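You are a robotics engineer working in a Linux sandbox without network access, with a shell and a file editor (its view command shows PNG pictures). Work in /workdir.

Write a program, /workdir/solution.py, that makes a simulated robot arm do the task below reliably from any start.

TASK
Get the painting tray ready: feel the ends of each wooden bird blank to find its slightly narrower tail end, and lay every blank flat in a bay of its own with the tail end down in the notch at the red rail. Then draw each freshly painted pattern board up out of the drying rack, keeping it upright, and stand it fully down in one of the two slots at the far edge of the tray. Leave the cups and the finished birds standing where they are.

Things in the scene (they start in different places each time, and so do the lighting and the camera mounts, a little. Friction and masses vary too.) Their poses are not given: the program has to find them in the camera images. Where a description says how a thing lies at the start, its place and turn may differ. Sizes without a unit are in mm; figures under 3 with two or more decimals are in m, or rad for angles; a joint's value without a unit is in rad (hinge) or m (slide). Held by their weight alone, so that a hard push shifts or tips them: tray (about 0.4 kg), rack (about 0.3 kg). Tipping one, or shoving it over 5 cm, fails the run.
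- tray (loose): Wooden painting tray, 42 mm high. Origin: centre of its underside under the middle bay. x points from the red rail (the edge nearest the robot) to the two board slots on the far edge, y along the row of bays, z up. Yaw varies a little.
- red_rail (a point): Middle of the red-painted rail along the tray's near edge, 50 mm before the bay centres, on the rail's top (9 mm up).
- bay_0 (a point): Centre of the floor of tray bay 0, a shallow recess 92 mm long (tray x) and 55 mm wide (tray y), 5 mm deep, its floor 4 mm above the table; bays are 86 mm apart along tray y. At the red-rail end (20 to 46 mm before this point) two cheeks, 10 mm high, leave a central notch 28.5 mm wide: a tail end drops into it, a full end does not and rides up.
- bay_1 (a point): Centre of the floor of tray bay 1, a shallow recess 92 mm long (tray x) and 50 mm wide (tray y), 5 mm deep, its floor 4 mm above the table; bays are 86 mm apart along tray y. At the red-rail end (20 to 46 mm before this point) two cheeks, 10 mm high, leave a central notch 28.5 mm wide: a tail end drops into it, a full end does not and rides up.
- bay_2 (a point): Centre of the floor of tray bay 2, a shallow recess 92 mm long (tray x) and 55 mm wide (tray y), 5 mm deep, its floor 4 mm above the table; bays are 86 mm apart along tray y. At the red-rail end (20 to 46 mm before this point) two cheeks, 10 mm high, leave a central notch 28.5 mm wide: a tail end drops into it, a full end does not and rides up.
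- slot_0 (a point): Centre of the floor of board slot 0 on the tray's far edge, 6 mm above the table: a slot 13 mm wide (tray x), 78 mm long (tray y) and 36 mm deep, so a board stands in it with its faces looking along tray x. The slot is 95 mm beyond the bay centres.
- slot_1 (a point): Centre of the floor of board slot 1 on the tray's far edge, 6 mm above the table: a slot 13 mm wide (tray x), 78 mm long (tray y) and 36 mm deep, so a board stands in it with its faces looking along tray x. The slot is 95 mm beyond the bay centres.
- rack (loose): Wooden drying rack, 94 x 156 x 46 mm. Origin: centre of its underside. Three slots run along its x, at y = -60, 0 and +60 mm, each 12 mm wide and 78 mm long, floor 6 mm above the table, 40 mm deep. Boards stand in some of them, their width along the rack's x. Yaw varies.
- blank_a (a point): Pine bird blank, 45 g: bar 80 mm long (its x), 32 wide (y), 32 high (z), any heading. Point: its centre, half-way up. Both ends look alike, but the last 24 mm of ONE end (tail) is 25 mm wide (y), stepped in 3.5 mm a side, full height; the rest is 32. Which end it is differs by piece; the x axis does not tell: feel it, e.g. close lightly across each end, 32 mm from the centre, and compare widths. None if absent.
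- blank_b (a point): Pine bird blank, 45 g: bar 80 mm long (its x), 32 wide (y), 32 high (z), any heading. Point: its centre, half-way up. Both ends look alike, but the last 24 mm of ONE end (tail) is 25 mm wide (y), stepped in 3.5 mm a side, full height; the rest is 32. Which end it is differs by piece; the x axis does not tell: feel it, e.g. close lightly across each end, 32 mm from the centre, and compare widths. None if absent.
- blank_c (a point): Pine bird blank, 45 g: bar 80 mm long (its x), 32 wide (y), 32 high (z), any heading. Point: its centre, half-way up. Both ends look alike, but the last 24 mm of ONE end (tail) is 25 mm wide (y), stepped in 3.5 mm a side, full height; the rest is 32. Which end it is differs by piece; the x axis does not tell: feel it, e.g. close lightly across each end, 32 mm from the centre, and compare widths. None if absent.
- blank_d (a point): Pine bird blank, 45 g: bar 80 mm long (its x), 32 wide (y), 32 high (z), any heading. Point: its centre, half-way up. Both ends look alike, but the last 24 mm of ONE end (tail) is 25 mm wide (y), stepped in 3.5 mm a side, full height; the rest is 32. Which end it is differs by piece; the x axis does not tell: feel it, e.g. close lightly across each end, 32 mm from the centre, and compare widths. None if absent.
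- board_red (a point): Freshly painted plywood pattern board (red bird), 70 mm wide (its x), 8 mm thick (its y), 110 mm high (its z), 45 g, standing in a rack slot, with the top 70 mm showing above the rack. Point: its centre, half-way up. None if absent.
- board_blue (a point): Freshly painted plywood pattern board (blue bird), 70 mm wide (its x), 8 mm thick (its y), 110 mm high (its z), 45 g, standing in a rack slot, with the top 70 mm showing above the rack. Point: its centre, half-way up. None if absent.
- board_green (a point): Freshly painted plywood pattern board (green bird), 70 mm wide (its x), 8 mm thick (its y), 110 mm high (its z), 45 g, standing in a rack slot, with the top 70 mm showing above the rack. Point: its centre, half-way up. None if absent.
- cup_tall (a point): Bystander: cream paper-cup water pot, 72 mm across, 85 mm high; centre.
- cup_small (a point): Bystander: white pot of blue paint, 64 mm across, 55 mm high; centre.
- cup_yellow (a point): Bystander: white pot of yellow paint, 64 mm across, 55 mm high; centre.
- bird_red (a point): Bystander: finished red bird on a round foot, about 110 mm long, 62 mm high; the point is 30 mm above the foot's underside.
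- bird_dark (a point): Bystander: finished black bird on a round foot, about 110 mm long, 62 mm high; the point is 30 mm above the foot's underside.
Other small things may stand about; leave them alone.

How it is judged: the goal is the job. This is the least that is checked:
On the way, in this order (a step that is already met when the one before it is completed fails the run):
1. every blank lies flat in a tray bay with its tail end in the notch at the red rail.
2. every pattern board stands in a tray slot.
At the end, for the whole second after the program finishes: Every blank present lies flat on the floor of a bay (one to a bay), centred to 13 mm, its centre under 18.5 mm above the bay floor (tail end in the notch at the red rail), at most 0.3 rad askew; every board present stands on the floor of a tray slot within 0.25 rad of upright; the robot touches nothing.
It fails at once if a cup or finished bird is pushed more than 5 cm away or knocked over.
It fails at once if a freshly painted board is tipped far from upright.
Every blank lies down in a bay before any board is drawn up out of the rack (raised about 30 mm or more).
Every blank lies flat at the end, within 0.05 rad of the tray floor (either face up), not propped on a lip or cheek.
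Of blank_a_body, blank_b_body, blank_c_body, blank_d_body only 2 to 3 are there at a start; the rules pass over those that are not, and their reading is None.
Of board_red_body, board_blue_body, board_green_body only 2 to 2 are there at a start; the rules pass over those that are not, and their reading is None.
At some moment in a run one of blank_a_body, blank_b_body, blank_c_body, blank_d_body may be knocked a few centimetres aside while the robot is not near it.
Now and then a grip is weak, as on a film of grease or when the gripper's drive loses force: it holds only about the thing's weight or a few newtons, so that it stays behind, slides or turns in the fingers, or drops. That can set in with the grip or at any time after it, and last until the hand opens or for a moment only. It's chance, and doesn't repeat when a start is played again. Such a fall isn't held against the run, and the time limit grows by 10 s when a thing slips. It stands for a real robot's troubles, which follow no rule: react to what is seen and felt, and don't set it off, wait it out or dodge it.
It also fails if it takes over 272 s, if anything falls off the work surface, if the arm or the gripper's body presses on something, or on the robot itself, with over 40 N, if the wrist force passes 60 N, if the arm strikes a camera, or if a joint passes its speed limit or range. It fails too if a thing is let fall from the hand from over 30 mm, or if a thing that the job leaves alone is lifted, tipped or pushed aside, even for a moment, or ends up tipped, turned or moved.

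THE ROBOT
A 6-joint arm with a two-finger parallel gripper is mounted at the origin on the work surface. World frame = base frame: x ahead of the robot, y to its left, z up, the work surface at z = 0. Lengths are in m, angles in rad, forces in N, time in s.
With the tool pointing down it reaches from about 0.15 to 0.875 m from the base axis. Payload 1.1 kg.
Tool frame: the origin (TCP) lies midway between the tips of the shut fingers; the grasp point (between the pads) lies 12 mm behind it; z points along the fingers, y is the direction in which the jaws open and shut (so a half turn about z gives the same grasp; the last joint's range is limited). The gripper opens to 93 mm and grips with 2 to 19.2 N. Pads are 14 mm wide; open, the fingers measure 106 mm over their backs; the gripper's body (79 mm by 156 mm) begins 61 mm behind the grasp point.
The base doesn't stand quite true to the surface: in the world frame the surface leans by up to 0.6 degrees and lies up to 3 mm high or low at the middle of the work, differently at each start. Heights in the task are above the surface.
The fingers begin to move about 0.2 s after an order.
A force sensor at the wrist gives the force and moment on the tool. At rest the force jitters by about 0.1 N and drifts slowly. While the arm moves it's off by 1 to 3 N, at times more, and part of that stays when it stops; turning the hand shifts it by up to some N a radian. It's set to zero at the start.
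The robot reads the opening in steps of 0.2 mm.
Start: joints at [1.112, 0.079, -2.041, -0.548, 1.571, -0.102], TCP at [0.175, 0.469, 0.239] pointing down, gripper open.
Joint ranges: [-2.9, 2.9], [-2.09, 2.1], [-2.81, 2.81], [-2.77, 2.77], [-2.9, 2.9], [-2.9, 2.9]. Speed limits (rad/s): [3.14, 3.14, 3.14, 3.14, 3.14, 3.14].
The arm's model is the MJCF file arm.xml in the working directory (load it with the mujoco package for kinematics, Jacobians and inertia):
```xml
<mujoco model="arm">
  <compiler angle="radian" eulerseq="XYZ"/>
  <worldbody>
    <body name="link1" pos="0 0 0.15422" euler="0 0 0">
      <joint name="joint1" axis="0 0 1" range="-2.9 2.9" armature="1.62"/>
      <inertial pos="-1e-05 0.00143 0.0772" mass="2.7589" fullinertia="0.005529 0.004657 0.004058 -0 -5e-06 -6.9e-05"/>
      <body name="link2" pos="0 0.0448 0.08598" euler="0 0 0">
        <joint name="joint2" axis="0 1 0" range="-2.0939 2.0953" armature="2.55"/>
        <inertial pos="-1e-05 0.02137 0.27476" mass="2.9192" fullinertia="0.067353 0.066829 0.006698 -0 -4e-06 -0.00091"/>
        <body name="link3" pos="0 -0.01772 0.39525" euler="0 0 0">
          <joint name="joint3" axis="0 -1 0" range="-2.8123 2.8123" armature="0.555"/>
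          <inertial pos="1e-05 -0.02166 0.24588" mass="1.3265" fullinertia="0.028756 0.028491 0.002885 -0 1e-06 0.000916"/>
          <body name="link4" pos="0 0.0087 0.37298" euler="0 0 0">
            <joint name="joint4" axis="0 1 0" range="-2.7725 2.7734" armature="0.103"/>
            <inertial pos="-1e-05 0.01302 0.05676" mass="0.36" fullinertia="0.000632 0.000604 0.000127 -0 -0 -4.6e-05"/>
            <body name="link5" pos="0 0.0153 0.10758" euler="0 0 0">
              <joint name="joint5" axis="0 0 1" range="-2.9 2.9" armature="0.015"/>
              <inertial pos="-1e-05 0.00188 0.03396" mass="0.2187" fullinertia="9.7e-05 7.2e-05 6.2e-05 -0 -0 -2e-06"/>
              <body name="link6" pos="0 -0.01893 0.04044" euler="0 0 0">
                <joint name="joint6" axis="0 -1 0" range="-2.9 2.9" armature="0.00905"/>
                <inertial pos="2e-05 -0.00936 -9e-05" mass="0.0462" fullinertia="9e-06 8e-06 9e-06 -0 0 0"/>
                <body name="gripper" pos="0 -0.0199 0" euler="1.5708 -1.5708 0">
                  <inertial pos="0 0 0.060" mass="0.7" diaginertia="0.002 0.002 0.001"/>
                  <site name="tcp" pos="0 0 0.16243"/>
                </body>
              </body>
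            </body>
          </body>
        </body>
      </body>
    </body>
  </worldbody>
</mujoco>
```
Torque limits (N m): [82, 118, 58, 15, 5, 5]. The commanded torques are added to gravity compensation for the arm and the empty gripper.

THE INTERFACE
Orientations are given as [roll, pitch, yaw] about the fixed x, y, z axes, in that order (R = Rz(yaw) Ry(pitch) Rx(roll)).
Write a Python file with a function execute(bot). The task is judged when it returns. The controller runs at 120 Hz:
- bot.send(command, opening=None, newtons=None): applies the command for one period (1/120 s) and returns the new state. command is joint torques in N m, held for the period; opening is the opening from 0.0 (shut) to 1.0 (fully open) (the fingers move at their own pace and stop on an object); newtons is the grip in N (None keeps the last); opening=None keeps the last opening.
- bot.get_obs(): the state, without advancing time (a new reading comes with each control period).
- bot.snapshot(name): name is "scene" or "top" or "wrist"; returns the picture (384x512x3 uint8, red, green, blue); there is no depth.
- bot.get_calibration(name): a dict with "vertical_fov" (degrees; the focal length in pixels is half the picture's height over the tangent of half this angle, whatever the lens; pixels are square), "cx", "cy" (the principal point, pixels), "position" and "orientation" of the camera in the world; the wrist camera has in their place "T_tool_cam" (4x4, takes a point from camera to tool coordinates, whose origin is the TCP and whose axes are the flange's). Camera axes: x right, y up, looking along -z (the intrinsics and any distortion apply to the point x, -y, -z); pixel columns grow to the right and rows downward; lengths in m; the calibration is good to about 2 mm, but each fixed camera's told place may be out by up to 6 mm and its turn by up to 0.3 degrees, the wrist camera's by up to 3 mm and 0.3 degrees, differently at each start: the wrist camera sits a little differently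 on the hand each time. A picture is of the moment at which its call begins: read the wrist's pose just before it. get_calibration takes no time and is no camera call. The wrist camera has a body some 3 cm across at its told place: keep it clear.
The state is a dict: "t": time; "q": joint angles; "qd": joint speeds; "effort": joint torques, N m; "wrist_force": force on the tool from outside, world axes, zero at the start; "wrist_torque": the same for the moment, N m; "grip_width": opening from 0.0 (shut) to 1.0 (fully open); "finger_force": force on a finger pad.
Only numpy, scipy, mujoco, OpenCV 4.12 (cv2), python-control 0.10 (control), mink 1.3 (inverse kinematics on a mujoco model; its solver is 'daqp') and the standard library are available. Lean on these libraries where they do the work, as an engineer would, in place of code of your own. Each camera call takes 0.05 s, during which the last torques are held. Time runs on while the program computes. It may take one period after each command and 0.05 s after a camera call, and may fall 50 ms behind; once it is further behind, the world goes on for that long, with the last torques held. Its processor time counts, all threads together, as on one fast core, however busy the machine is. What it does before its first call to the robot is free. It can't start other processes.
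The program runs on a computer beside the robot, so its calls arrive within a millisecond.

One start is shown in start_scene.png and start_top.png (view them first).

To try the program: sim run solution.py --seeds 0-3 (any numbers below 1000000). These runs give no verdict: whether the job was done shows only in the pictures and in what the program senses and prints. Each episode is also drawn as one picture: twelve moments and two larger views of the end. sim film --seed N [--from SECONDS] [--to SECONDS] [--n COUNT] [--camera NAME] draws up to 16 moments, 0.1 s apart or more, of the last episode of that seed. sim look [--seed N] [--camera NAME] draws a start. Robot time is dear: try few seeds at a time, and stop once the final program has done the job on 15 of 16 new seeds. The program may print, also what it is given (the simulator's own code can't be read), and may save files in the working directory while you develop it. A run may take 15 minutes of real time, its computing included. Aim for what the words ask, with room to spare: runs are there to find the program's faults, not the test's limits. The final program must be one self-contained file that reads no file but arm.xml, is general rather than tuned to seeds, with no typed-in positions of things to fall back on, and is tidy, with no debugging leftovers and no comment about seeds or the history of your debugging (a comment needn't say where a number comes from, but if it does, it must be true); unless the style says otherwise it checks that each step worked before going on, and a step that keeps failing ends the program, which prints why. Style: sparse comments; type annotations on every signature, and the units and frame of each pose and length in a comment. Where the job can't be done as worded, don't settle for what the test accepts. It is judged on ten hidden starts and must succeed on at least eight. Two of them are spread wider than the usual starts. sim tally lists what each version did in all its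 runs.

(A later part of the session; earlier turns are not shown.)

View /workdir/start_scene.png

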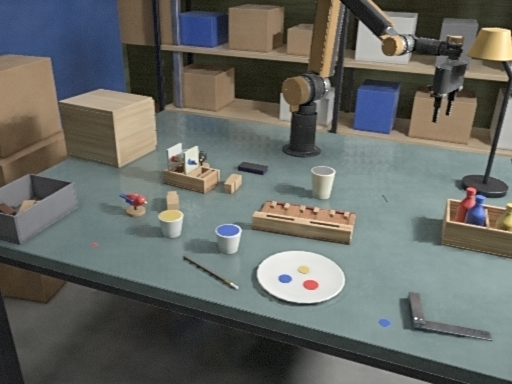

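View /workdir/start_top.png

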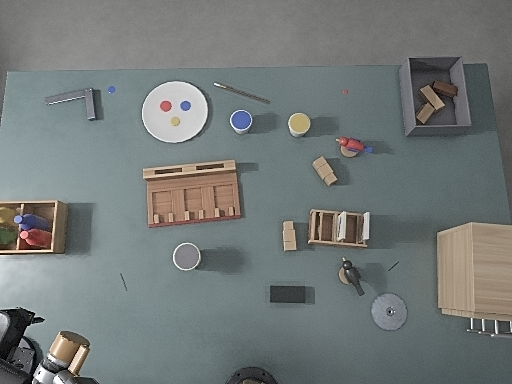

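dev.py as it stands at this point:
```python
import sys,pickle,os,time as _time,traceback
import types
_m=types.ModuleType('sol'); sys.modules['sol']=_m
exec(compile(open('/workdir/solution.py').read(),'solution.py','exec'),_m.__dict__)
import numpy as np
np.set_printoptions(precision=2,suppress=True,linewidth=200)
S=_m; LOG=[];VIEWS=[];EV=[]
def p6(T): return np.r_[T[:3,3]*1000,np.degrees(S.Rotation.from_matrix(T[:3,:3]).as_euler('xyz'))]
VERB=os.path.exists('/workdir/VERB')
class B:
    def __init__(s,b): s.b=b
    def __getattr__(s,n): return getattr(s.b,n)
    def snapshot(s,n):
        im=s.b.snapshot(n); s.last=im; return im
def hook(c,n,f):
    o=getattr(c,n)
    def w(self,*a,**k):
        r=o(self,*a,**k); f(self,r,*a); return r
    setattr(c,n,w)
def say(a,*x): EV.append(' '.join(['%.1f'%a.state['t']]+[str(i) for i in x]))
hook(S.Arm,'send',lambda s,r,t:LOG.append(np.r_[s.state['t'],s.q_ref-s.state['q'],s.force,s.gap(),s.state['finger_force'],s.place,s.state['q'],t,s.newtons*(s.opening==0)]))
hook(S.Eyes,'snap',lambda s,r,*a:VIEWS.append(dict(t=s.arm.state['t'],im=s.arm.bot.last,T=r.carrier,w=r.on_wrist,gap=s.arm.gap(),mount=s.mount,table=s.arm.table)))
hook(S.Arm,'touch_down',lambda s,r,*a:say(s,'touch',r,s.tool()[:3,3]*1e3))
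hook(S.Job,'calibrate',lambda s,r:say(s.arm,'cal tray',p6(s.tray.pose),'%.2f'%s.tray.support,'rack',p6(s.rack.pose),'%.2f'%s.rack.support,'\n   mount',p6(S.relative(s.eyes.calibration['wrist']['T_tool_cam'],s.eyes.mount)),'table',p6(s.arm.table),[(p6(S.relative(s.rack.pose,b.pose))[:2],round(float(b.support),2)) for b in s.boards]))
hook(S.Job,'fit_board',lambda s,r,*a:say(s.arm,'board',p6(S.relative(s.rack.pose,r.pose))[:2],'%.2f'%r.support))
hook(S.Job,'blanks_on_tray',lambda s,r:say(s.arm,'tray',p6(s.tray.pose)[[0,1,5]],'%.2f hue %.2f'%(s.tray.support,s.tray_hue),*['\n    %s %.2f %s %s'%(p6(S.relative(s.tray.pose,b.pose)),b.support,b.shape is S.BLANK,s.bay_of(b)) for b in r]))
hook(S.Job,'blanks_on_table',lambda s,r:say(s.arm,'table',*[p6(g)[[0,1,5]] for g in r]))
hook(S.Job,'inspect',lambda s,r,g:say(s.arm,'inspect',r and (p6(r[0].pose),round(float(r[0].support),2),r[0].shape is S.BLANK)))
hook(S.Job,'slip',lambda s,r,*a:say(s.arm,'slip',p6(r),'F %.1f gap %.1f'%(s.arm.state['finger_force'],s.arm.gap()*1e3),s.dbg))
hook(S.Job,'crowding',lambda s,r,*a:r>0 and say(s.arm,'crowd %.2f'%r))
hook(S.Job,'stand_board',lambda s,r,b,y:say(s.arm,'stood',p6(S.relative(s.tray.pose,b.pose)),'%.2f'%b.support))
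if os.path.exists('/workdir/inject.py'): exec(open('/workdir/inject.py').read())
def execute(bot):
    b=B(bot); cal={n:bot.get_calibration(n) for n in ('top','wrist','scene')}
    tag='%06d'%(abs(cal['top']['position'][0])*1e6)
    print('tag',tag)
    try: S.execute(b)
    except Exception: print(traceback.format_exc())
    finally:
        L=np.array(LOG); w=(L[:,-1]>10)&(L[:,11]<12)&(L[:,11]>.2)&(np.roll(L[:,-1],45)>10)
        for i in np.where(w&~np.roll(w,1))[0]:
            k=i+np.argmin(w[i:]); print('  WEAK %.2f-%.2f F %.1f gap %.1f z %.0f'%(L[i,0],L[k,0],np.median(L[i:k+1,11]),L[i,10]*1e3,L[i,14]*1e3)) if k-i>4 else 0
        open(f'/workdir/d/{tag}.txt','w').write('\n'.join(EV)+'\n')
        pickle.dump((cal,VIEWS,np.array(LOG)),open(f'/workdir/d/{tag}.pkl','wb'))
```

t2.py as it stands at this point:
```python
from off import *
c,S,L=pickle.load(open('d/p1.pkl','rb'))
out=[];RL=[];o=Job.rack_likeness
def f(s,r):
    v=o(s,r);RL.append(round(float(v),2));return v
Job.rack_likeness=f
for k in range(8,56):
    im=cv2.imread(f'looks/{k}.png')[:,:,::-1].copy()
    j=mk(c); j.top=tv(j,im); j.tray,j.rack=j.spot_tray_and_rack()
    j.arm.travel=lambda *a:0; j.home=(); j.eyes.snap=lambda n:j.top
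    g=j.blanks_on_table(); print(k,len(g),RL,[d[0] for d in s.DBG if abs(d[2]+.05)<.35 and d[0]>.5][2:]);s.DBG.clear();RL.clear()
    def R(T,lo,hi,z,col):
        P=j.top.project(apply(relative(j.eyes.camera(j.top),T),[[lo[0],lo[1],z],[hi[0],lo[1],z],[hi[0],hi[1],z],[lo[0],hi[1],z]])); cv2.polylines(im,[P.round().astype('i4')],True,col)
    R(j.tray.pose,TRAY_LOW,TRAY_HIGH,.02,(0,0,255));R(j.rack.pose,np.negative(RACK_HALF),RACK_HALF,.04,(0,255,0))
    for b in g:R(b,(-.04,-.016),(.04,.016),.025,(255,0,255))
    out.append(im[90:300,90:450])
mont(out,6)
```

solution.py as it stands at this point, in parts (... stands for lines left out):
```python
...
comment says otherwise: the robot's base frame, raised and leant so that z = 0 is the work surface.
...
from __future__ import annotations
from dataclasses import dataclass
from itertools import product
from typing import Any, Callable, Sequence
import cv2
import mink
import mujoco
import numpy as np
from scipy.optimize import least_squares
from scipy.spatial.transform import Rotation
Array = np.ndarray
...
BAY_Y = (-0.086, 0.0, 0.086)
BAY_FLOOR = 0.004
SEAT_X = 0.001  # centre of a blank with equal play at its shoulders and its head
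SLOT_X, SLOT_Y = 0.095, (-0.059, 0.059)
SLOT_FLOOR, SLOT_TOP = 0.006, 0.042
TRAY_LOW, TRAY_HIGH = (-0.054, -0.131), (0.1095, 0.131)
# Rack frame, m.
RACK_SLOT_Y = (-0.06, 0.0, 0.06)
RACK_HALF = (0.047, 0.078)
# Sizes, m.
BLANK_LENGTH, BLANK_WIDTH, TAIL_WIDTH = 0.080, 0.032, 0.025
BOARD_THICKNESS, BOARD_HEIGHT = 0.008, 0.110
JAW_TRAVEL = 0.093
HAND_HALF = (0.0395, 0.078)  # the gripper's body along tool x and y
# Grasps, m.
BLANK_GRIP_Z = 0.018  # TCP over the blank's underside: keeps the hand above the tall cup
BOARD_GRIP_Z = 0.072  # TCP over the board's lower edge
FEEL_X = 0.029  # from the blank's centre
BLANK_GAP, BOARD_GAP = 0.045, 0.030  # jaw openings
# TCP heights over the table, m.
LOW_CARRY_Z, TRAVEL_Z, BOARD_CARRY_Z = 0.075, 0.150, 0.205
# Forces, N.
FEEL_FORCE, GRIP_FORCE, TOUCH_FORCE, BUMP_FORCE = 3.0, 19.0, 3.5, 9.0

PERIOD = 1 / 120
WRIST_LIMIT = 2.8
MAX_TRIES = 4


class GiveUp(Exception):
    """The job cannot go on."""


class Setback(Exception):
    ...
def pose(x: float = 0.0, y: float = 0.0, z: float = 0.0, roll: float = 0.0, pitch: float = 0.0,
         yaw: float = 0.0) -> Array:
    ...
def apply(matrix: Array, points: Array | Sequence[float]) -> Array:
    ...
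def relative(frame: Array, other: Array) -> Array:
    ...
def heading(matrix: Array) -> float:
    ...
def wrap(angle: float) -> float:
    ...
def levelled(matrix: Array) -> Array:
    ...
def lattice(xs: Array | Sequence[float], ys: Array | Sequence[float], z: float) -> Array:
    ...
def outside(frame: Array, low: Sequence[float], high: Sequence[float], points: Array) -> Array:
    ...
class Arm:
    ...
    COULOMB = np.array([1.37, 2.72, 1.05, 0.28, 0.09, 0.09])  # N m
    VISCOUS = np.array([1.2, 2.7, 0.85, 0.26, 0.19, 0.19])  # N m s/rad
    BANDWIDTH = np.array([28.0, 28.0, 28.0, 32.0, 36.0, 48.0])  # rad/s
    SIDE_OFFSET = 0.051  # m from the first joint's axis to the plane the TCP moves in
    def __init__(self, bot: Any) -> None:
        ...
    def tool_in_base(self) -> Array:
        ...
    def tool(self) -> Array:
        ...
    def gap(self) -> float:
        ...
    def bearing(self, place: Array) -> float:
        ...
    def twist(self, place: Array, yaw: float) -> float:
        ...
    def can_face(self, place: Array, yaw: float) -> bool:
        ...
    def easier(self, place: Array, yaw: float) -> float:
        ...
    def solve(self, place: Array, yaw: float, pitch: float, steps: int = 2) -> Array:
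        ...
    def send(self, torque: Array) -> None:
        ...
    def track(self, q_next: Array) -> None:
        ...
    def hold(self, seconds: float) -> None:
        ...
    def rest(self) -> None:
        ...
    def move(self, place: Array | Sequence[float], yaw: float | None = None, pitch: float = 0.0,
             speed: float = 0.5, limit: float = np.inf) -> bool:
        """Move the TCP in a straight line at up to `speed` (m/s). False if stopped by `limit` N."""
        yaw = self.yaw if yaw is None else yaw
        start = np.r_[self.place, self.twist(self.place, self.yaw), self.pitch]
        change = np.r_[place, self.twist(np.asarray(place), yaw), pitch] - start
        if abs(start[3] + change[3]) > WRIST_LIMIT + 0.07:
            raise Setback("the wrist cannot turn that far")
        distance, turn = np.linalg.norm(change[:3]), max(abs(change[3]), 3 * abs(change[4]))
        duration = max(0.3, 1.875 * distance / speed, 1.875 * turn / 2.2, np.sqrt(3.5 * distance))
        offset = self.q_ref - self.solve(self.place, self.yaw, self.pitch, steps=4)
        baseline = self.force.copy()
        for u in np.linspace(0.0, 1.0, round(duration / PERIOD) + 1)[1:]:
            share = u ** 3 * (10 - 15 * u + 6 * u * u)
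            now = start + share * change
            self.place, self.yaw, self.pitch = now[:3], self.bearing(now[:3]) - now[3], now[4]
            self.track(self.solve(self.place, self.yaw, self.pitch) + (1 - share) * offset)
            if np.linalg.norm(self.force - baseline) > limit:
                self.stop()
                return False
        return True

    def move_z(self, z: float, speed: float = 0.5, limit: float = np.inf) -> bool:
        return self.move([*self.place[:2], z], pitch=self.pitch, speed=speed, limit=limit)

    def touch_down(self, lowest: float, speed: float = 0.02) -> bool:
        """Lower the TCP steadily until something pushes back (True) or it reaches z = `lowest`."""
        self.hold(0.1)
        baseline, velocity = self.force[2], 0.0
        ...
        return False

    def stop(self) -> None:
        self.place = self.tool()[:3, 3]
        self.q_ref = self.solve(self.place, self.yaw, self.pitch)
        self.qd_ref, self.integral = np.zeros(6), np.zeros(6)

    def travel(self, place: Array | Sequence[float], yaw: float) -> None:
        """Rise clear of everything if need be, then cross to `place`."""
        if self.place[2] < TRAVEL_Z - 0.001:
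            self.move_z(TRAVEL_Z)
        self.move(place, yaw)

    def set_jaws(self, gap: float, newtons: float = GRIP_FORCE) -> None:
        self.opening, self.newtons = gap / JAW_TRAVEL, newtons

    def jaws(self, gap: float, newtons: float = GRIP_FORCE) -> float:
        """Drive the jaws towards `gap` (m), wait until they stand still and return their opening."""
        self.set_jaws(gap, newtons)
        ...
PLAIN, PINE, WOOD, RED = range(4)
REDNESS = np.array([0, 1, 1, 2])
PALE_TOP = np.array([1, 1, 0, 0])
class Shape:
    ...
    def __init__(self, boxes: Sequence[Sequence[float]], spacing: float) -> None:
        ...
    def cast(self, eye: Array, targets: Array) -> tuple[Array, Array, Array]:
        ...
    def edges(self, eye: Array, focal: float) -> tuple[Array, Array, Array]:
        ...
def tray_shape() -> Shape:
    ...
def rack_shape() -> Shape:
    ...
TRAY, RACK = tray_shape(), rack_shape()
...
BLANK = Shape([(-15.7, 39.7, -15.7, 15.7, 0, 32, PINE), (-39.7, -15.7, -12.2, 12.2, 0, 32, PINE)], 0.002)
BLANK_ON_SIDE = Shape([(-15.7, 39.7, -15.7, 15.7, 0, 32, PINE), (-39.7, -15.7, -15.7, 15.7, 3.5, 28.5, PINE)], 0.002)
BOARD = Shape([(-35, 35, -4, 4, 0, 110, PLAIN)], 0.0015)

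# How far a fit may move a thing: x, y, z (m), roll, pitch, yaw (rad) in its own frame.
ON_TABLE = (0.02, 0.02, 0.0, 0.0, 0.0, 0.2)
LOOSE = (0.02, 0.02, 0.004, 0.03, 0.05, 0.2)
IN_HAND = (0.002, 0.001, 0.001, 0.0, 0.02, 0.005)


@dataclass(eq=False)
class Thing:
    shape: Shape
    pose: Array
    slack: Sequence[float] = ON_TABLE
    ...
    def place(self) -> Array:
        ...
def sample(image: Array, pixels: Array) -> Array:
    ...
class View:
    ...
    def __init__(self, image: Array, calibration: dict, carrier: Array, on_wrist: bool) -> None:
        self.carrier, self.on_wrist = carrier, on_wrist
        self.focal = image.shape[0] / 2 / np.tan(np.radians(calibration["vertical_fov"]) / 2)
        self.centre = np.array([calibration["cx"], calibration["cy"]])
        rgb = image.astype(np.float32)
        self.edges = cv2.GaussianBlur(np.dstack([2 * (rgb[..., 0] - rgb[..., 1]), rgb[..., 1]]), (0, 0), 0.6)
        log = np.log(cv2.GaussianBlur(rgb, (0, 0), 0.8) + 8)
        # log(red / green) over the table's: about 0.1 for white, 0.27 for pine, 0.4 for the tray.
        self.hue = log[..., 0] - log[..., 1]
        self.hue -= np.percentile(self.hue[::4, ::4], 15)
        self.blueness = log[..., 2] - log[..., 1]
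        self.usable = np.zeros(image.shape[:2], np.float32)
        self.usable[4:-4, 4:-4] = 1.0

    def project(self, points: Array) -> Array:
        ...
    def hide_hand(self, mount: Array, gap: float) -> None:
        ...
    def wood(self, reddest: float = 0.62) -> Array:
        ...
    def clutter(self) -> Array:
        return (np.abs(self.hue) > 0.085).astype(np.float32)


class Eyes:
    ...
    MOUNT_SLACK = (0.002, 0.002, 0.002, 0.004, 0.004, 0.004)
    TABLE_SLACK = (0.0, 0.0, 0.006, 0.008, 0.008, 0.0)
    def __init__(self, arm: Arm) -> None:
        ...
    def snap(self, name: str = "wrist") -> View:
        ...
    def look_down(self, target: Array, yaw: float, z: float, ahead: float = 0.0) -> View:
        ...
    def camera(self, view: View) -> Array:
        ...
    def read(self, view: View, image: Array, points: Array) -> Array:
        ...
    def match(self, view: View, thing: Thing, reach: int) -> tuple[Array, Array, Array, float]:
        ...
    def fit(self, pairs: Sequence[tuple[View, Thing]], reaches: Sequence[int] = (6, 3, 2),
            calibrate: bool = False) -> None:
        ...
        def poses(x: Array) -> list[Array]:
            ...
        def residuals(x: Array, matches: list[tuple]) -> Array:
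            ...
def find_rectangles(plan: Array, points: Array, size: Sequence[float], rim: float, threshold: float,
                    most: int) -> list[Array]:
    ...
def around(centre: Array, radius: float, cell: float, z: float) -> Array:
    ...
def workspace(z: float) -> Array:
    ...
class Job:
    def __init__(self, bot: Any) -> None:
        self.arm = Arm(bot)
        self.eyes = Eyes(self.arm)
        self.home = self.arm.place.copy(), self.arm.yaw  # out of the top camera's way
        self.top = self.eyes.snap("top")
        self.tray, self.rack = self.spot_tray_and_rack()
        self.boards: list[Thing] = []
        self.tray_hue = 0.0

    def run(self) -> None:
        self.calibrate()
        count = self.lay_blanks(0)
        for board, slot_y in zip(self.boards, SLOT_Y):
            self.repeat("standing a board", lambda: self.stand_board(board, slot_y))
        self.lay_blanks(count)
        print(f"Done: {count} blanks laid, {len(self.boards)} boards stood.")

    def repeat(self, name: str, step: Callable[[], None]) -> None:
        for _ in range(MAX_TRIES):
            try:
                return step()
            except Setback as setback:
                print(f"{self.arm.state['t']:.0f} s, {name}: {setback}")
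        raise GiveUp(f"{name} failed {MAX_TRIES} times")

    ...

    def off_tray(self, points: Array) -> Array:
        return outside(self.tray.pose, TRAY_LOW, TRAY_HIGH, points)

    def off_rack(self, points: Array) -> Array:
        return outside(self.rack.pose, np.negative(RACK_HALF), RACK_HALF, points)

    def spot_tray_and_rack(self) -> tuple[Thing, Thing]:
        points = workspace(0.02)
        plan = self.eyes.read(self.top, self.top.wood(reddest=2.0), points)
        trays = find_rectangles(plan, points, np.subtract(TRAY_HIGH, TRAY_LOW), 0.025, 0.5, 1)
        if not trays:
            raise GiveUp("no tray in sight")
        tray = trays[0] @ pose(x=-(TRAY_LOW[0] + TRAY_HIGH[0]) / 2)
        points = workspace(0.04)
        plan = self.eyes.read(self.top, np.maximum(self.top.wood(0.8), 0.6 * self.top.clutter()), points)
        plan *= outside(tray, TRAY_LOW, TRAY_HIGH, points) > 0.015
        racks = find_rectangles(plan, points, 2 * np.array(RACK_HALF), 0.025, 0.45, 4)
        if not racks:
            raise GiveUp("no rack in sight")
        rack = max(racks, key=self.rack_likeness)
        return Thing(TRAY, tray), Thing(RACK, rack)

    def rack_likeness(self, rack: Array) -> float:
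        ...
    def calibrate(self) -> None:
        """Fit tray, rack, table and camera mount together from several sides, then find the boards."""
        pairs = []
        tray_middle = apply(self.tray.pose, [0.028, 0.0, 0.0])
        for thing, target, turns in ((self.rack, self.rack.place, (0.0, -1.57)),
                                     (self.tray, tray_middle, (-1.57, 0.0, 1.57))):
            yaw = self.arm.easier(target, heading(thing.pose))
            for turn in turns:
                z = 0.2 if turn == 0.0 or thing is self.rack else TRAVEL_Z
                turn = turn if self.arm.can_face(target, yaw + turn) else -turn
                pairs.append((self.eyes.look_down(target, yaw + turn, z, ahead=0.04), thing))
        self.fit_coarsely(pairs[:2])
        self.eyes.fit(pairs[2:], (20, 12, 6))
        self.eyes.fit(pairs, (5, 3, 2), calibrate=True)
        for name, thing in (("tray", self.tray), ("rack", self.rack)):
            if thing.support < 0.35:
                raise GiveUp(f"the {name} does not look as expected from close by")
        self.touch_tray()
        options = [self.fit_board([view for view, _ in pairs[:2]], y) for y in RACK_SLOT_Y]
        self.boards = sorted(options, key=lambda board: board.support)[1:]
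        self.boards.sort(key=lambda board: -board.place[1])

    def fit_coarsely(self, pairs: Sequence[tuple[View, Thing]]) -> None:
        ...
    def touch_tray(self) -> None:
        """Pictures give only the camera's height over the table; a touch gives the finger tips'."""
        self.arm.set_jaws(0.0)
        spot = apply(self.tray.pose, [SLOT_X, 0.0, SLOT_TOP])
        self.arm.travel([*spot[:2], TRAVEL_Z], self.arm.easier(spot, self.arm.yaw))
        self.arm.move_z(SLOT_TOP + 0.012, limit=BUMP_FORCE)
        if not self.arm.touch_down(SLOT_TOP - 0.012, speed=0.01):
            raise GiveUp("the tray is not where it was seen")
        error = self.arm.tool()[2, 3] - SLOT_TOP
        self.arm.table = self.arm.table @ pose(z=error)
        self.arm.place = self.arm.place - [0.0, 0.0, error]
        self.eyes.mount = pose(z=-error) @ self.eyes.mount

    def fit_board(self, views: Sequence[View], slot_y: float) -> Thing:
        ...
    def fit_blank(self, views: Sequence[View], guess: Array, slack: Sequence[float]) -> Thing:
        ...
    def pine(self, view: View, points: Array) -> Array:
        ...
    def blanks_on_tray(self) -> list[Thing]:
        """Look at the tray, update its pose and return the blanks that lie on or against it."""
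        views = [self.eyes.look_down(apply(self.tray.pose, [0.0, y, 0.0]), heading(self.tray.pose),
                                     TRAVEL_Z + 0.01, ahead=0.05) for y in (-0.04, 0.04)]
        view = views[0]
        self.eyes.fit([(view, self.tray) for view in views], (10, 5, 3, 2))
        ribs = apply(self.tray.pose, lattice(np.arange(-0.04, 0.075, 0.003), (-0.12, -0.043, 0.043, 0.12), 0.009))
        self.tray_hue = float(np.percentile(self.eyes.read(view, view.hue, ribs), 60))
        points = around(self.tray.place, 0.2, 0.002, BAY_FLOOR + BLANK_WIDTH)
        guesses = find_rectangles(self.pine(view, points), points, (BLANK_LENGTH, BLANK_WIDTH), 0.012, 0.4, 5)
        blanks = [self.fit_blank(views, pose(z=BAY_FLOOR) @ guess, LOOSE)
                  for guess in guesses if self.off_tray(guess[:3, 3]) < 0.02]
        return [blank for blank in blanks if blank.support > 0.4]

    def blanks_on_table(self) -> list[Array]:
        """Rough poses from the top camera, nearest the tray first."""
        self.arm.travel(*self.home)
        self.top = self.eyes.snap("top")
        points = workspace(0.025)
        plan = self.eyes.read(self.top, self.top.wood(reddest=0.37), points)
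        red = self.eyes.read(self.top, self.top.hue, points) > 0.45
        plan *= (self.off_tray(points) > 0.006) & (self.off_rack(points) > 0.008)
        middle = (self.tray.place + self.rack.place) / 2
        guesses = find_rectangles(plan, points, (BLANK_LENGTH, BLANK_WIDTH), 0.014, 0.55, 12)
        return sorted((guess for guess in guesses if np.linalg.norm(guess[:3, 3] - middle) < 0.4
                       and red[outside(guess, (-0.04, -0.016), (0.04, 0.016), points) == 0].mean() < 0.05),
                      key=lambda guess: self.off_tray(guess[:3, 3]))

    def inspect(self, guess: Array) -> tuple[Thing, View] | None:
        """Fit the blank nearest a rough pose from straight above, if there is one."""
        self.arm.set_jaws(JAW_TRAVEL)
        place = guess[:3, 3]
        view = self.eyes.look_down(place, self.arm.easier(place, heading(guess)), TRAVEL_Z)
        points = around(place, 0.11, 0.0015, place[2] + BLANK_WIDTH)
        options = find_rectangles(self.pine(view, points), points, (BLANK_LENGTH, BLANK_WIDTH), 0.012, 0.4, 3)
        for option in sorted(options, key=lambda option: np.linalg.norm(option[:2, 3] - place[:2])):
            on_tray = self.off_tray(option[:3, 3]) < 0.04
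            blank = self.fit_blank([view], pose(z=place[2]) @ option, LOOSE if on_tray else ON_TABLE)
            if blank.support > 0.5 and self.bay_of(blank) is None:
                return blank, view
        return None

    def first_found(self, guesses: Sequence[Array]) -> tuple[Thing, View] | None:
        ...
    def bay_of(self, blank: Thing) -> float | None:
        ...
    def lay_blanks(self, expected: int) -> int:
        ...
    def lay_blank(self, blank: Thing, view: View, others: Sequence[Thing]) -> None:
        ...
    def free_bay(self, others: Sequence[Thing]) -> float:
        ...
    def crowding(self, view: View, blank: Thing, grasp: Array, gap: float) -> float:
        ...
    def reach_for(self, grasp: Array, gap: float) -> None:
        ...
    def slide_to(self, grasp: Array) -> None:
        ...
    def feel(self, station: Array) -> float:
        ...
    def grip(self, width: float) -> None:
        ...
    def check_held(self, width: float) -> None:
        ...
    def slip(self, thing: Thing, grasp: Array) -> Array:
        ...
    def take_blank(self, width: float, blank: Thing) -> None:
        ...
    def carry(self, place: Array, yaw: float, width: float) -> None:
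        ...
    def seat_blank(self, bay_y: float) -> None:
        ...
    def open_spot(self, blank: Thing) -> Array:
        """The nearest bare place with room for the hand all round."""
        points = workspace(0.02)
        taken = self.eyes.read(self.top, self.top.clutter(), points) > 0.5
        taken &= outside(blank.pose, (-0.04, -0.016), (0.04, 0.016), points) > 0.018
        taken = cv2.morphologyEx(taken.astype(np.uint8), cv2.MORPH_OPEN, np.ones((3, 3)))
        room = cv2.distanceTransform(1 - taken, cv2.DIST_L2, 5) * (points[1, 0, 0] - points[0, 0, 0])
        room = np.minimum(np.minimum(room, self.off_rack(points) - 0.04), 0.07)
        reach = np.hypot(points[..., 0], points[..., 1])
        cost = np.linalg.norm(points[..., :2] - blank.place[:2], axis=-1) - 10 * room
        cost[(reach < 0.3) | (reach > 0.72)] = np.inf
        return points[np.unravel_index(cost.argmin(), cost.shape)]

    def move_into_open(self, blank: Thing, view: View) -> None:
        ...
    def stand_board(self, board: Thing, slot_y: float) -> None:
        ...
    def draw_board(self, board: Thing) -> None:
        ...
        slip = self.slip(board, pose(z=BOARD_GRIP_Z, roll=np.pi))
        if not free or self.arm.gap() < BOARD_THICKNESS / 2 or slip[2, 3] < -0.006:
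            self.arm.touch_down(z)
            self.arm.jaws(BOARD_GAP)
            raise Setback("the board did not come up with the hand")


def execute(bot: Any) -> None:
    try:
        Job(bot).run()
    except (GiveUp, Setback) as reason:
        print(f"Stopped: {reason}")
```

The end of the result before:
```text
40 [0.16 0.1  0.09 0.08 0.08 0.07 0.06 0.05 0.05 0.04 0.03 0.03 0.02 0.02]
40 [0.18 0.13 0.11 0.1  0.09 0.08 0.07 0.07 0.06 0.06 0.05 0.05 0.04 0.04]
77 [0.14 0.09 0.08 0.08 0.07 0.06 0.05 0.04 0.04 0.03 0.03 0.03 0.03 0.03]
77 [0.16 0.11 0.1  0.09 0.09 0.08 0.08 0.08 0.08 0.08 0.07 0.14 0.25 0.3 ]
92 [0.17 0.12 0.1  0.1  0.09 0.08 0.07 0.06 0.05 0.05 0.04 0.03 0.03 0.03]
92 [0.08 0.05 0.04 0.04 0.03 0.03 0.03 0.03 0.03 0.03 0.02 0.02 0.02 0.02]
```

```bash
cd /workdir; python - <<'E'
s=open('solution.py').read()
def rep(a,b):
    global s
    assert a in s,a
    s=s.replace(a,b)
def between(a,b,new):
    global s
    i=s.index(a); k=s.index(b,i); s=s[:i]+new+s[k:]
rep("IN_HAND = (0.002, 0.001, 0.001, 0.0, 0.02, 0.005)\n","")
rep("""        self.usable = np.zeros(""","""        self.light = rgb[..., 1] / np.median(rgb[::4, ::4, 1])
        self.usable = np.zeros(""")
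rep("""        return (np.abs(self.hue) > 0.085).astype(np.float32)""","""        \"\"\"1 where something other than the table shows. Wood throws a warm light into shadows.\"\"\"
        shadow = (self.light > 0.45) & (self.light < 0.95) & (self.hue > 0) & (self.hue < 0.125)
        return ((np.abs(self.hue) > 0.085) & ~shadow).astype(np.float32)""")
rep("""             speed: float = 0.5, limit: float = np.inf) -> bool:
        \"\"\"Move the TCP in a straight line at up to `speed` (m/s). False if stopped by `limit` N.\"\"\"""",
"""             speed: float = 0.5, limit: float = np.inf, until: Callable[[], bool] | None = None) -> bool:
        \"\"\"Move the TCP straight at up to `speed` (m/s). False if stopped by `limit` (N) or `until`.\"\"\"""")
rep("- baseline) > limit:","- baseline) > limit or (until and until()):")
rep("""    def move_z(self, z: float, speed: float = 0.5, limit: float = np.inf) -> bool:
        return self.move([*self.place[:2], z], pitch=self.pitch, speed=speed, limit=limit)""",
"""    def move_z(self, z: float, speed: float = 0.5, limit: float = np.inf,
               until: Callable[[], bool] | None = None) -> bool:
        return self.move([*self.place[:2], z], None, self.pitch, speed, limit, until)""")
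between("    def travel(","    def set_jaws",'''    def travel(self, place: Array | Sequence[float], yaw: float, gap: float = JAW_TRAVEL,
               pitch: float = 0.0) -> None:
        """With an empty hand: rise clear of everything, then cross to `place` while setting the jaws."""
        if self.place[2] < TRAVEL_Z - 0.001:
            self.move_z(TRAVEL_Z)
        self.set_jaws(gap)
        self.move(place, yaw, pitch)

''')
rep("""        self.arm.set_jaws(0.0)
        spot""","        spot")
rep("self.arm.easier(spot, self.arm.yaw))","self.arm.easier(spot, self.arm.yaw), gap=0.0)")
rep("""        self.tray_hue = 0.0
""","""        self.on_tray: list[Thing] = []  # blanks, as last seen
        self.tray_hue = 0.0
""")
rep("zip(self.boards, SLOT_Y):","zip(self.boards, SLOT_Y[::-1]):")
rep("""        self.boards.sort(key=lambda board: -board.place[1])""","""        self.boards.sort(key=lambda board: self.off_tray(board.place))""")
between("    def inspect(","def execute(",'''    def touches_tray(self, blank_pose: Array) -> bool:
        return bool(self.off_tray(apply(blank_pose, BLANK.points)).min() == 0)

    def inspect(self, guess: Array) -> tuple[Thing, View] | None:
        """Fit the unseated blank nearest a rough pose from straight above, if there is one."""
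        place = guess[:3, 3]
        view = self.eyes.look_down(place, self.arm.easier(place, heading(guess)), TRAVEL_Z)
        points = around(place, 0.11, 0.0015, BLANK_WIDTH)
        options = find_rectangles(self.pine(view, points), points, BLANK_SIZE, 0.012, 0.4, 3)
        for option in sorted(options, key=lambda option: np.linalg.norm(option[:2, 3] - place[:2])):
            if self.touches_tray(option):
                blank = self.fit_blank([view], pose(z=BAY_FLOOR) @ option, LOOSE)
            else:
                blank = self.fit_blank([view], option, ON_TABLE)
            laid = any(np.linalg.norm(blank.place[:2] - other.place[:2]) < 0.015
                       for other in self.on_tray if self.is_seated(other))
            if blank.support > 0.4 and not laid:
                return blank, view
        return None

    def is_seated(self, blank: Thing) -> bool:
        """Whether a blank lies on a bay's floor with its tail in the notch."""
        local = relative(self.tray.pose, blank.pose)
        tail_y = apply(local, [-FEEL_X, 0.0, 0.0])[1]
        return (blank.shape is BLANK and abs(heading(local)) < 0.2
                and min(abs(tail_y - y) for y in BAY_Y) < 0.0035
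                and -0.006 < local[0, 3] < 0.0065 and local[2, 3] < BAY_FLOOR + 0.0024)

    # ------------------------------------------------------------ gripping

    def reach_for(self, grasp: Array, gap: float, pitch: float = 0.0) -> None:
        """Lower the open fingers astride `grasp`, a level pose at the height of a blank's underside."""
        self.arm.travel([*grasp[:2, 3], TRAVEL_Z], heading(grasp), gap, pitch)
        z = max(grasp[2, 3], BAY_FLOOR * self.touches_tray(grasp)) + BLANK_GRIP_Z
        self.arm.hold(0.2)
        if not (self.arm.move_z(z + 0.025, speed=0.25, limit=BUMP_FORCE)
                and self.arm.move_z(z, speed=0.06, limit=TOUCH_FORCE + 1)):
            raise Setback("something is in the way of the hand")

    def grip(self, width: float) -> None:
        """Close lightly, so that the thing can line up with the pads, then squeeze."""
        self.arm.jaws(0.0, FEEL_FORCE)
        if abs(self.arm.jaws(0.0) - width) > 0.0045:
            self.release(width)
            raise Setback("the fingers did not close on it squarely")

    def release(self, width: float) -> None:
        self.arm.jaws(min(max(width, self.arm.gap()) + 0.013, JAW_TRAVEL))

    def lost(self, width: float) -> bool:
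        return self.arm.gap() < width - 0.005

    def lift(self, z: float, width: float) -> None:
        """Raise the held thing to TCP height z; if the grip fails, take it straight back down."""
        start = self.arm.place[2]
        if self.arm.move_z(z, speed=0.3, limit=BUMP_FORCE,
                           until=lambda: self.arm.state["finger_force"] < GRIP_FORCE / 2):
            return
        if not self.lost(width):
            self.arm.move_z(min(start + 0.004, self.arm.place[2]), speed=0.25, limit=BUMP_FORCE,
                            until=lambda: self.lost(width))
        if not self.lost(width):
            self.arm.touch_down(start)
        self.release(width)
        raise Setback("the grip gave way while lifting")

    # ------------------------------------------------------------ blanks

    def lay_blanks(self, expected: int) -> int:
        """Work until a fresh look shows every blank, and at least `expected`, seated. Returns how many."""
        for _ in range(3 * MAX_TRIES):
            self.on_tray = self.blanks_on_tray()
            strays = [blank.pose for blank in self.on_tray if not self.is_seated(blank)]
            seated = len(self.on_tray) - len(strays)
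            target = next(filter(None, map(self.inspect, strays + self.blanks_on_table())), None)
            if target is not None:
                expected = max(expected, seated + 1)
                try:
                    self.work_on_blank(*target)
                except Setback as setback:
                    self.report(f"laying a blank: {setback}")
            elif seated >= max(expected, FEWEST_BLANKS) and not strays:
                return seated
        raise GiveUp(f"only {seated} blanks could be found and seated")

    def work_on_blank(self, blank: Thing, view: View) -> None:
        """Feel a blank and lay it, or else bring it into a position from which that can be done."""
        frame = levelled(blank.pose)
        stations = [frame @ pose(x=x) for x in (-FEEL_X, 0.0, FEEL_X)]
        cramped = max(self.crowding(view, blank, station, BLANK_GAP) for station in stations) > 0.1
        if cramped or self.touches_tray(frame) or not self.arm.can_face(blank.place, heading(frame)):
            return self.move_into_open(blank, view)
        self.reach_for(stations[0], BLANK_GAP)
        widths = [self.feel(station) for station in (stations[0], stations[2])]
        self.report(f"a blank's ends feel {1000 * widths[0]:.1f} and {1000 * widths[1]:.1f} mm wide")
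        if blank.shape is BLANK_ON_SIDE and abs(min(widths) - BLANK_WIDTH) < 0.003:
            return self.roll_over(blank, view)
        if abs(min(widths) - TAIL_WIDTH) > 0.003 or abs(max(widths) - BLANK_WIDTH) > 0.003:
            raise Setback("the ends do not feel like a tail and a head")
        if widths[0] > widths[1]:
            frame = frame @ pose(yaw=np.pi)
            if not self.arm.can_face(blank.place, heading(frame)):
                return self.move_into_open(blank, view)
            self.reach_for(frame, BLANK_GAP)
        self.slide_to(frame)
        self.grip(BLANK_WIDTH)
        self.seat_blank()

    def crowding(self, view: View, blank: Thing, grasp: Array, gap: float) -> float:
        """0 for a free grasp, up to 1 as the fingers' room is taken, more if the hand would hit a board."""
        for board in self.boards:
            outline = apply(board.pose, BOARD.points)
            clearance = outside(grasp, np.negative(HAND_HALF), HAND_HALF, outline).min()
            if clearance < 0.005:
                return 2.0 if clearance == 0 else 1.0
        others = [other for other in self.on_tray if np.linalg.norm(other.place[:2] - blank.place[:2]) > 0.015]
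        clutter, shares = view.clutter(), []
        for side in (-1, 1):
            ys = side * (gap / 2 + np.linspace(0.001, 0.009, 5))
            points = apply(grasp, lattice(np.linspace(-0.009, 0.009, 7), ys, BLANK_WIDTH))
            taken = self.eyes.read(view, clutter, points) > 0.5
            taken &= outside(self.tray.pose, TRAY_LOW, (SLOT_X - 0.02, TRAY_HIGH[1]), points) > 0.005
            for other in others:
                taken |= outside(other.pose, -BLANK_SIZE / 2, BLANK_SIZE / 2, points) < 0.002
            shares.append(taken.mean())
        return max(shares)

    def slide_to(self, grasp: Array) -> None:
        if not self.arm.move([*grasp[:2, 3], self.arm.place[2]], speed=0.15, limit=BUMP_FORCE):
            raise Setback("something is in the way of the fingers")

    def feel(self, station: Array) -> float:
        """Width (m) of the blank at a station."""
        self.slide_to(station)
        width = self.arm.jaws(0.0, FEEL_FORCE)
        self.arm.jaws(BLANK_GAP, FEEL_FORCE)
        return width

    def carry(self, end: Array, width: float) -> None:
        """Carry a blank to above the level pose `end`, low if only the tray and blanks are on the way."""
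        start, points = self.arm.place, workspace(0.03)
        way = end[:2, 3] - start[:2]
        route, stretch = pose(*start, yaw=np.arctan2(way[1], way[0])), (np.linalg.norm(way), 0.0)
        corridor = outside(route, (0.0, 0.0), stretch, points) < 0.08
        woody = cv2.dilate(self.top.wood(), np.ones((5, 5))) > 0.5
        tall = self.eyes.read(self.top, self.top.clutter() * ~woody, points)[corridor] > 0.5
        points = points[corridor]
        low = ((tall & (self.off_tray(points) > 0.01)).sum() < 8 and self.off_rack(points).min() > 0
               and all(outside(route, (0.0, 0.0), stretch, board.place) > 0.1 for board in self.boards))
        z = LOW_CARRY_Z if low else TRAVEL_Z
        self.lift(z, width)
        self.arm.move([*end[:2, 3], z], heading(end), speed=0.45)
        if self.lost(width):
            raise Setback("it slipped out of the fingers")

    def free_bay(self) -> float:
        """Tray y of the empty bay furthest from the hand, so that later blanks cross no laid one."""
        taken = [relative(self.tray.pose, blank.pose)[1, 3] for blank in self.on_tray]
        hand_y = relative(self.tray.pose, self.arm.tool())[1, 3]
        empty = [y for y in BAY_Y if all(abs(y - other) > 0.045 for other in taken)]
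        if not empty:
            self.release(BLANK_WIDTH)
            raise Setback("no bay is free")
        return max(empty, key=lambda y: abs(y - hand_y))

    def seat_blank(self) -> None:
        """Lay the held blank in a bay, shifting it a little if it meets a cheek or lip."""
        seat = self.tray.pose @ pose(SEAT_X, self.free_bay(), BAY_FLOOR)
        z = BAY_FLOOR + BLANK_GRIP_Z
        self.carry(seat, BLANK_WIDTH)
        self.arm.move_z(z + 0.016, speed=0.2, limit=BUMP_FORCE, until=lambda: self.lost(BLANK_WIDTH))
        for dx, dy in ((0.0, 0.002), (0.0, -0.002), (0.003, 0.0), (-0.003, 0.0), (0.0, 0.0), (None, None)):
            if self.lost(BLANK_WIDTH):
                raise Setback("it slipped out of the fingers")
            self.arm.touch_down(z - 0.003)
            if self.arm.place[2] < z + 0.0025 or dx is None:
                break
            self.arm.move([*apply(seat, [dx, dy, 0.0])[:2], self.arm.place[2] + 0.005], speed=0.08)
        self.release(BLANK_WIDTH)

    def open_spot(self, blank: Thing, radius: float) -> Array:
        """The nearest place with bare table for `radius` (m) around, or the nearest thing to it."""
        points = workspace(0.02)
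        taken = self.eyes.read(self.top, self.top.clutter(), points) > 0.5
        taken &= outside(blank.pose, -BLANK_SIZE / 2, BLANK_SIZE / 2, points) > 0.018
        taken = cv2.morphologyEx(taken.astype(np.uint8), cv2.MORPH_OPEN, np.ones((3, 3)))
        room = cv2.distanceTransform(1 - taken, cv2.DIST_L2, 5) * (points[1, 0, 0] - points[0, 0, 0])
        room = np.minimum.reduce([room, self.off_rack(points) - 0.04, self.off_tray(points)])
        cost = np.linalg.norm(points[..., :2] - blank.place[:2], axis=-1) - 10 * np.minimum(room, radius)
        reach = np.hypot(points[..., 0], points[..., 1])
        cost[(reach < 0.3) | (reach > 0.72) | ~self.in_work_area(points, 0.3)] = np.inf
        return points[np.unravel_index(cost.argmin(), cost.shape)]

    def move_into_open(self, blank: Thing, view: View, radius: float = 0.07) -> None:
        """Put a hemmed-in or awkwardly turned blank down in the open, side-on to the robot."""
        frame = levelled(blank.pose)
        tail_width = TAIL_WIDTH if blank.shape is BLANK else BLANK_WIDTH
        # Each option: grasp pose, jaw opening, width between the pads, and a cost for being off centre.
        options = [(frame @ pose(x=x), BLANK_GAP, BLANK_WIDTH, abs(x)) for x in (0.0, 0.014, -0.012, FEEL_X)]
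        options += [(frame @ pose(x=-FEEL_X), BLANK_GAP, tail_width, FEEL_X),
                    (frame @ pose(yaw=np.pi / 2), JAW_TRAVEL, BLANK_LENGTH, 0.02)]
        grasp, gap, width, _ = min(options, key=lambda o: self.crowding(view, blank, o[0], o[1]) + o[3])
        if self.crowding(view, blank, grasp, gap) > 1.0:
            raise Setback("a board leaves no room for the hand")
        self.report("moving a blank into the open")
        grasp = pose(*grasp[:3, 3], yaw=self.arm.easier(grasp[:3, 3], heading(grasp)))
        spot = self.open_spot(blank, radius)
        ends = [pose(*spot[:2], yaw=self.arm.bearing(spot) + turn) @ relative(frame, grasp)
                for turn in (np.pi / 2, -np.pi / 2)]
        end = min(ends, key=lambda option: abs(self.arm.twist(option[:3, 3], heading(option))))
        self.reach_for(grasp, gap)
        self.grip(width)
        self.carry(end, width)
        self.set_down(width)

    def set_down(self, width: float) -> None:
        self.arm.move_z(BLANK_GRIP_Z + 0.015, speed=0.2, limit=BUMP_FORCE, until=lambda: self.lost(width))
        if self.lost(width):
            raise Setback("it slipped out of the fingers")
        self.arm.touch_down(BLANK_GRIP_Z - 0.008)
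        self.release(width)

    def roll_over(self, blank: Thing, view: View) -> None:
        """Hold a blank that lies on its side by its ends and tip it past its edge onto a flat face."""
        if np.linalg.norm(self.open_spot(blank, ROLL_ROOM)[:2] - blank.place[:2]) > 0.02:
            return self.move_into_open(blank, view, ROLL_ROOM)
        self.report("rolling a blank off its side")
        grasp = pose(*blank.place[:2], yaw=self.arm.easier(blank.place, heading(blank.pose) + np.pi / 2))
        self.reach_for(grasp @ pose(z=-0.004), JAW_TRAVEL, -ROLL_PITCH)
        self.grip(BLANK_LENGTH)
        self.lift(0.04, BLANK_LENGTH)
        self.arm.move(self.arm.place, pitch=ROLL_PITCH)
        self.set_down(BLANK_LENGTH)

    # ------------------------------------------------------------ boards

    def stand_board(self, board: Thing, slot_y: float) -> None:
        slot = self.tray.pose @ pose(SLOT_X, slot_y, SLOT_FLOOR, yaw=np.pi / 2)
        yaw = self.arm.easier(slot[:3, 3], heading(slot))
        self.grip_board(board)
        self.lift(BOARD_CARRY_Z, BOARD_THICKNESS)
        self.arm.move([*slot[:2, 3], BOARD_CARRY_Z], yaw, speed=0.6)
        self.insert_board(slot)
        self.release(BOARD_THICKNESS + 0.01)
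        seen = Thing(BOARD, slot, (0.004, 0.008, 0.003, 0.0, 0.0, 0.04))
        self.eyes.fit([(self.eyes.look_down(slot[:3, 3], yaw, TRAVEL_Z + 0.01), seen)], (14, 7, 3, 2))
        if seen.support < 0.3 or seen.place[2] > SLOT_FLOOR + 0.008:
            raise Setback("the board is not seen standing in its slot")
        board.pose = seen.pose

    def grip_board(self, board: Thing) -> None:
        """Look at a board in the rack afresh and grip its faces over the middle of its slot."""
        slot_y = min(RACK_SLOT_Y, key=lambda y: abs(y - relative(self.rack.pose, board.pose)[1, 3]))
        yaw = self.arm.easier(board.place, heading(self.rack.pose))
        view = self.eyes.look_down(board.place, yaw, TRAVEL_Z + 0.02)
        self.eyes.fit([(view, self.rack)], (7, 4, 2))
        seen = self.fit_board([view], slot_y)
        if seen.support < 0.4:
            raise Setback("the board is not seen in the rack")
        x, y = relative(self.rack.pose, seen.pose)[:2, 3]
        place = apply(self.rack.pose, [x, np.clip(y, slot_y - 0.001, slot_y + 0.001), TRAVEL_Z])
        self.arm.travel(place, self.arm.easier(place, heading(self.rack.pose)), BOARD_GAP + 2 * abs(y - slot_y))
        self.arm.hold(0.2)
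        if not self.arm.move_z(SLOT_FLOOR + BOARD_GRIP_Z, speed=0.1, limit=TOUCH_FORCE + 1):
            raise Setback("something is in the way of the hand")
        self.grip(BOARD_THICKNESS)

    def insert_board(self, slot: Array) -> None:
        """Lower the held board to the slot's floor, shifting it a little if it meets the rim."""
        floor, rim = SLOT_FLOOR + BOARD_GRIP_Z, SLOT_TOP + BOARD_GRIP_Z
        self.arm.move_z(rim + 0.02, speed=0.25, limit=BUMP_FORCE, until=lambda: self.lost(BOARD_THICKNESS))
        for dx, dy in ((0.0, 0.003), (0.0, -0.003), (0.005, 0.0), (-0.005, 0.0), (0.01, 0.0), (-0.01, 0.0),
                       (0.0, 0.0)):
            if self.lost(BOARD_THICKNESS):
                return
            if not self.arm.touch_down(floor + 0.006, speed=0.04):
                self.arm.touch_down(floor - 0.003)
            if self.arm.place[2] < rim - 0.004:
                return
            self.arm.move([*apply(slot, [dx, dy, 0.0])[:2], self.arm.place[2] + 0.005], speed=0.08)
        raise GiveUp("a board will not go into its slot")


''')
rep("(BLANK_LENGTH, BLANK_WIDTH), 0.012","BLANK_SIZE, 0.012")
rep("(BLANK_LENGTH, BLANK_WIDTH), 0.014","BLANK_SIZE, 0.014")
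rep("(-0.04, -0.016), (0.04, 0.016)","-BLANK_SIZE / 2, BLANK_SIZE / 2")
rep("BOARD_THICKNESS, BOARD_HEIGHT = 0.008, 0.110","BLANK_SIZE = np.array([BLANK_LENGTH, BLANK_WIDTH])\nBOARD_THICKNESS = 0.008")
rep("MAX_TRIES = 4","MAX_TRIES = 4\nFEWEST_BLANKS = 2")
rep("# TCP heights over","ROLL_ROOM, ROLL_PITCH = 0.13, 0.55  # bare radius (m) and hand pitch each way (rad) to roll a blank\n# TCP heights over")
rep("        middle = (self.tray.place + self.rack.place) / 2\n","")
rep("np.linalg.norm(guess[:3, 3] - middle) < 0.4","self.in_work_area(guess[:3, 3], 0.4)")
rep("    def spot_tray_and_rack",'''    def in_work_area(self, points: Array, radius: float) -> Array:
        """Whether points lie within `radius` (m) of the spot midway between tray and rack."""
        return np.linalg.norm(points[..., :2] - (self.tray.place + self.rack.place)[:2] / 2, axis=-1) < radius

    def spot_tray_and_rack''')
rep('''print(f"{self.arm.state['t']:.0f} s, {name}: {setback}")''','''self.report(f"{name}: {setback}")''')
rep('''    def repeat(''','''    def report(self, text: str) -> None:
        print(f"{self.arm.state['t']:.0f} s: {text}")

    def repeat(''')
rep("""        z = max(grasp[2, 3], BAY_FLOOR * self.touches_tray(grasp)) + BLANK_GRIP_Z
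""","""        z = grasp[2, 3] + BLANK_GRIP_Z
""")
rep("""pose(z=BAY_FLOOR) @ option, LOOSE)
""","""pose(z=BAY_FLOOR) @ option, LOOSE)
                blank.pose[2, 3] = max(blank.place[2], BAY_FLOOR)
""")
open('solution.py','w').write(s)
d=open('dev.py').read()
import re
d=re.sub(r"hook\(S.Job,'slip'.*\n","",d).replace("s.bay_of(b)","s.is_seated(b)").replace("(np.roll(L[:,-1],45)>10)","(np.roll(L[:,-1],45)>10)&(L[:,10]>.003)")
d=d.replace("hook(S.Job,'crowding'","hook(S.Job,'lift',lambda s,r,z,w:say(s.arm,'lift',z))\nhook(S.Job,'crowding'")
open('dev.py','w').write(d)
E
python t2.py | awk '{printf "%s:%s ",$1,$2}'; sed -i 's/s.DBG.clear()/0/;s/,\[d\[0\] for d in s.DBG.*\]\[2:\])/)/' t2.py; python t2.py | cut -c1-30 | paste - - - -
```

```text
8 3 [0.85, 0.25, 0.29, 0.29]	9 2 [0.8, 0.27, 0.35]	10 3 [0.82, 0.26, 0.3]	11 3 [0.44, 0.26]
12 2 [0.77, 0.3]	13 3 [0.8, 0.3, 0.29]	14 2 [0.73, 0.23, 0.37]	15 2 [0.66, 0.38, 0.23]
16 2 [0.72, 0.24, 0.46]	17 3 [0.74, 0.28, 0.29]	18 2 [0.78, 0.23, 0.32]	19 2 [0.67, 0.28, 0.44]
20 3 [0.77, 0.22, 0.44]	21 2 [0.72, 0.21, -0.13]	22 3 [0.7, 0.23, 0.52]	23 2 [0.77, 0.23, 0.35]
24 2 [0.74, 0.21, 0.39, 0.26]	25 3 [0.75, 0.28]	26 2 [0.74, 0.22, 0.37]	27 2 [0.77, 0.26, 0.3]
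28 3 [0.73, 0.24, 0.48, 0.29]	29 2 [0.87, 0.22, 0.46]	30 2 [0.63, 0.23, 0.37]	31 2 [0.66, 0.25]
32 2 [0.83, 0.36, 0.19]	33 3 [0.85, 0.29]	34 2 [0.81, 0.34, 0.41]	35 3 [0.59, 0.17, 0.35]
36 3 [0.74, 0.23]	37 3 [0.69, 0.21, 0.31]	38 3 [0.62, 0.27, 0.34]	39 2 [0.88, 0.42, 0.17]
40 3 [0.84, 0.29, 0.34, 0.35]	41 2 [0.63, 0.17, 0.44]	42 2 [0.85, 0.31, 0.34]	43 2 [0.88, 0.24, 0.27, 0.46]
44 2 [0.82, 0.25, 0.4]	45 2 [0.93, 0.21, 0.46]	46 2 [0.62, 0.19, 0.44]	47 3 [0.71, 0.3]
48 3 [0.82, 0.22, 0.36]	49 2 [0.73, 0.32, 0.36]	50 2 [0.63, 0.22, 0.37, -0.09]	51 3 [0.85, 0.28, 0.19]
52 2 [0.73, 0.24, 0.35]	53 3 [0.71, 0.2, 0.34]	54 2 [0.67, 0.21, 0.45]	55 3 [0.63, 0.28]
Traceback (most recent call last):
  File "/workdir/t2.py", line 11, in <module>
    g=j.blanks_on_table(); print(k,len(g),RL,[d[0] for d in s.DBG if abs(d[2]+.05)<.35 and d[0]>.5][2:]);s.DBG.clear();RL.clear()
                                                            ^^^^^
AttributeError: module 'solution' has no attribute 'DBG'
```

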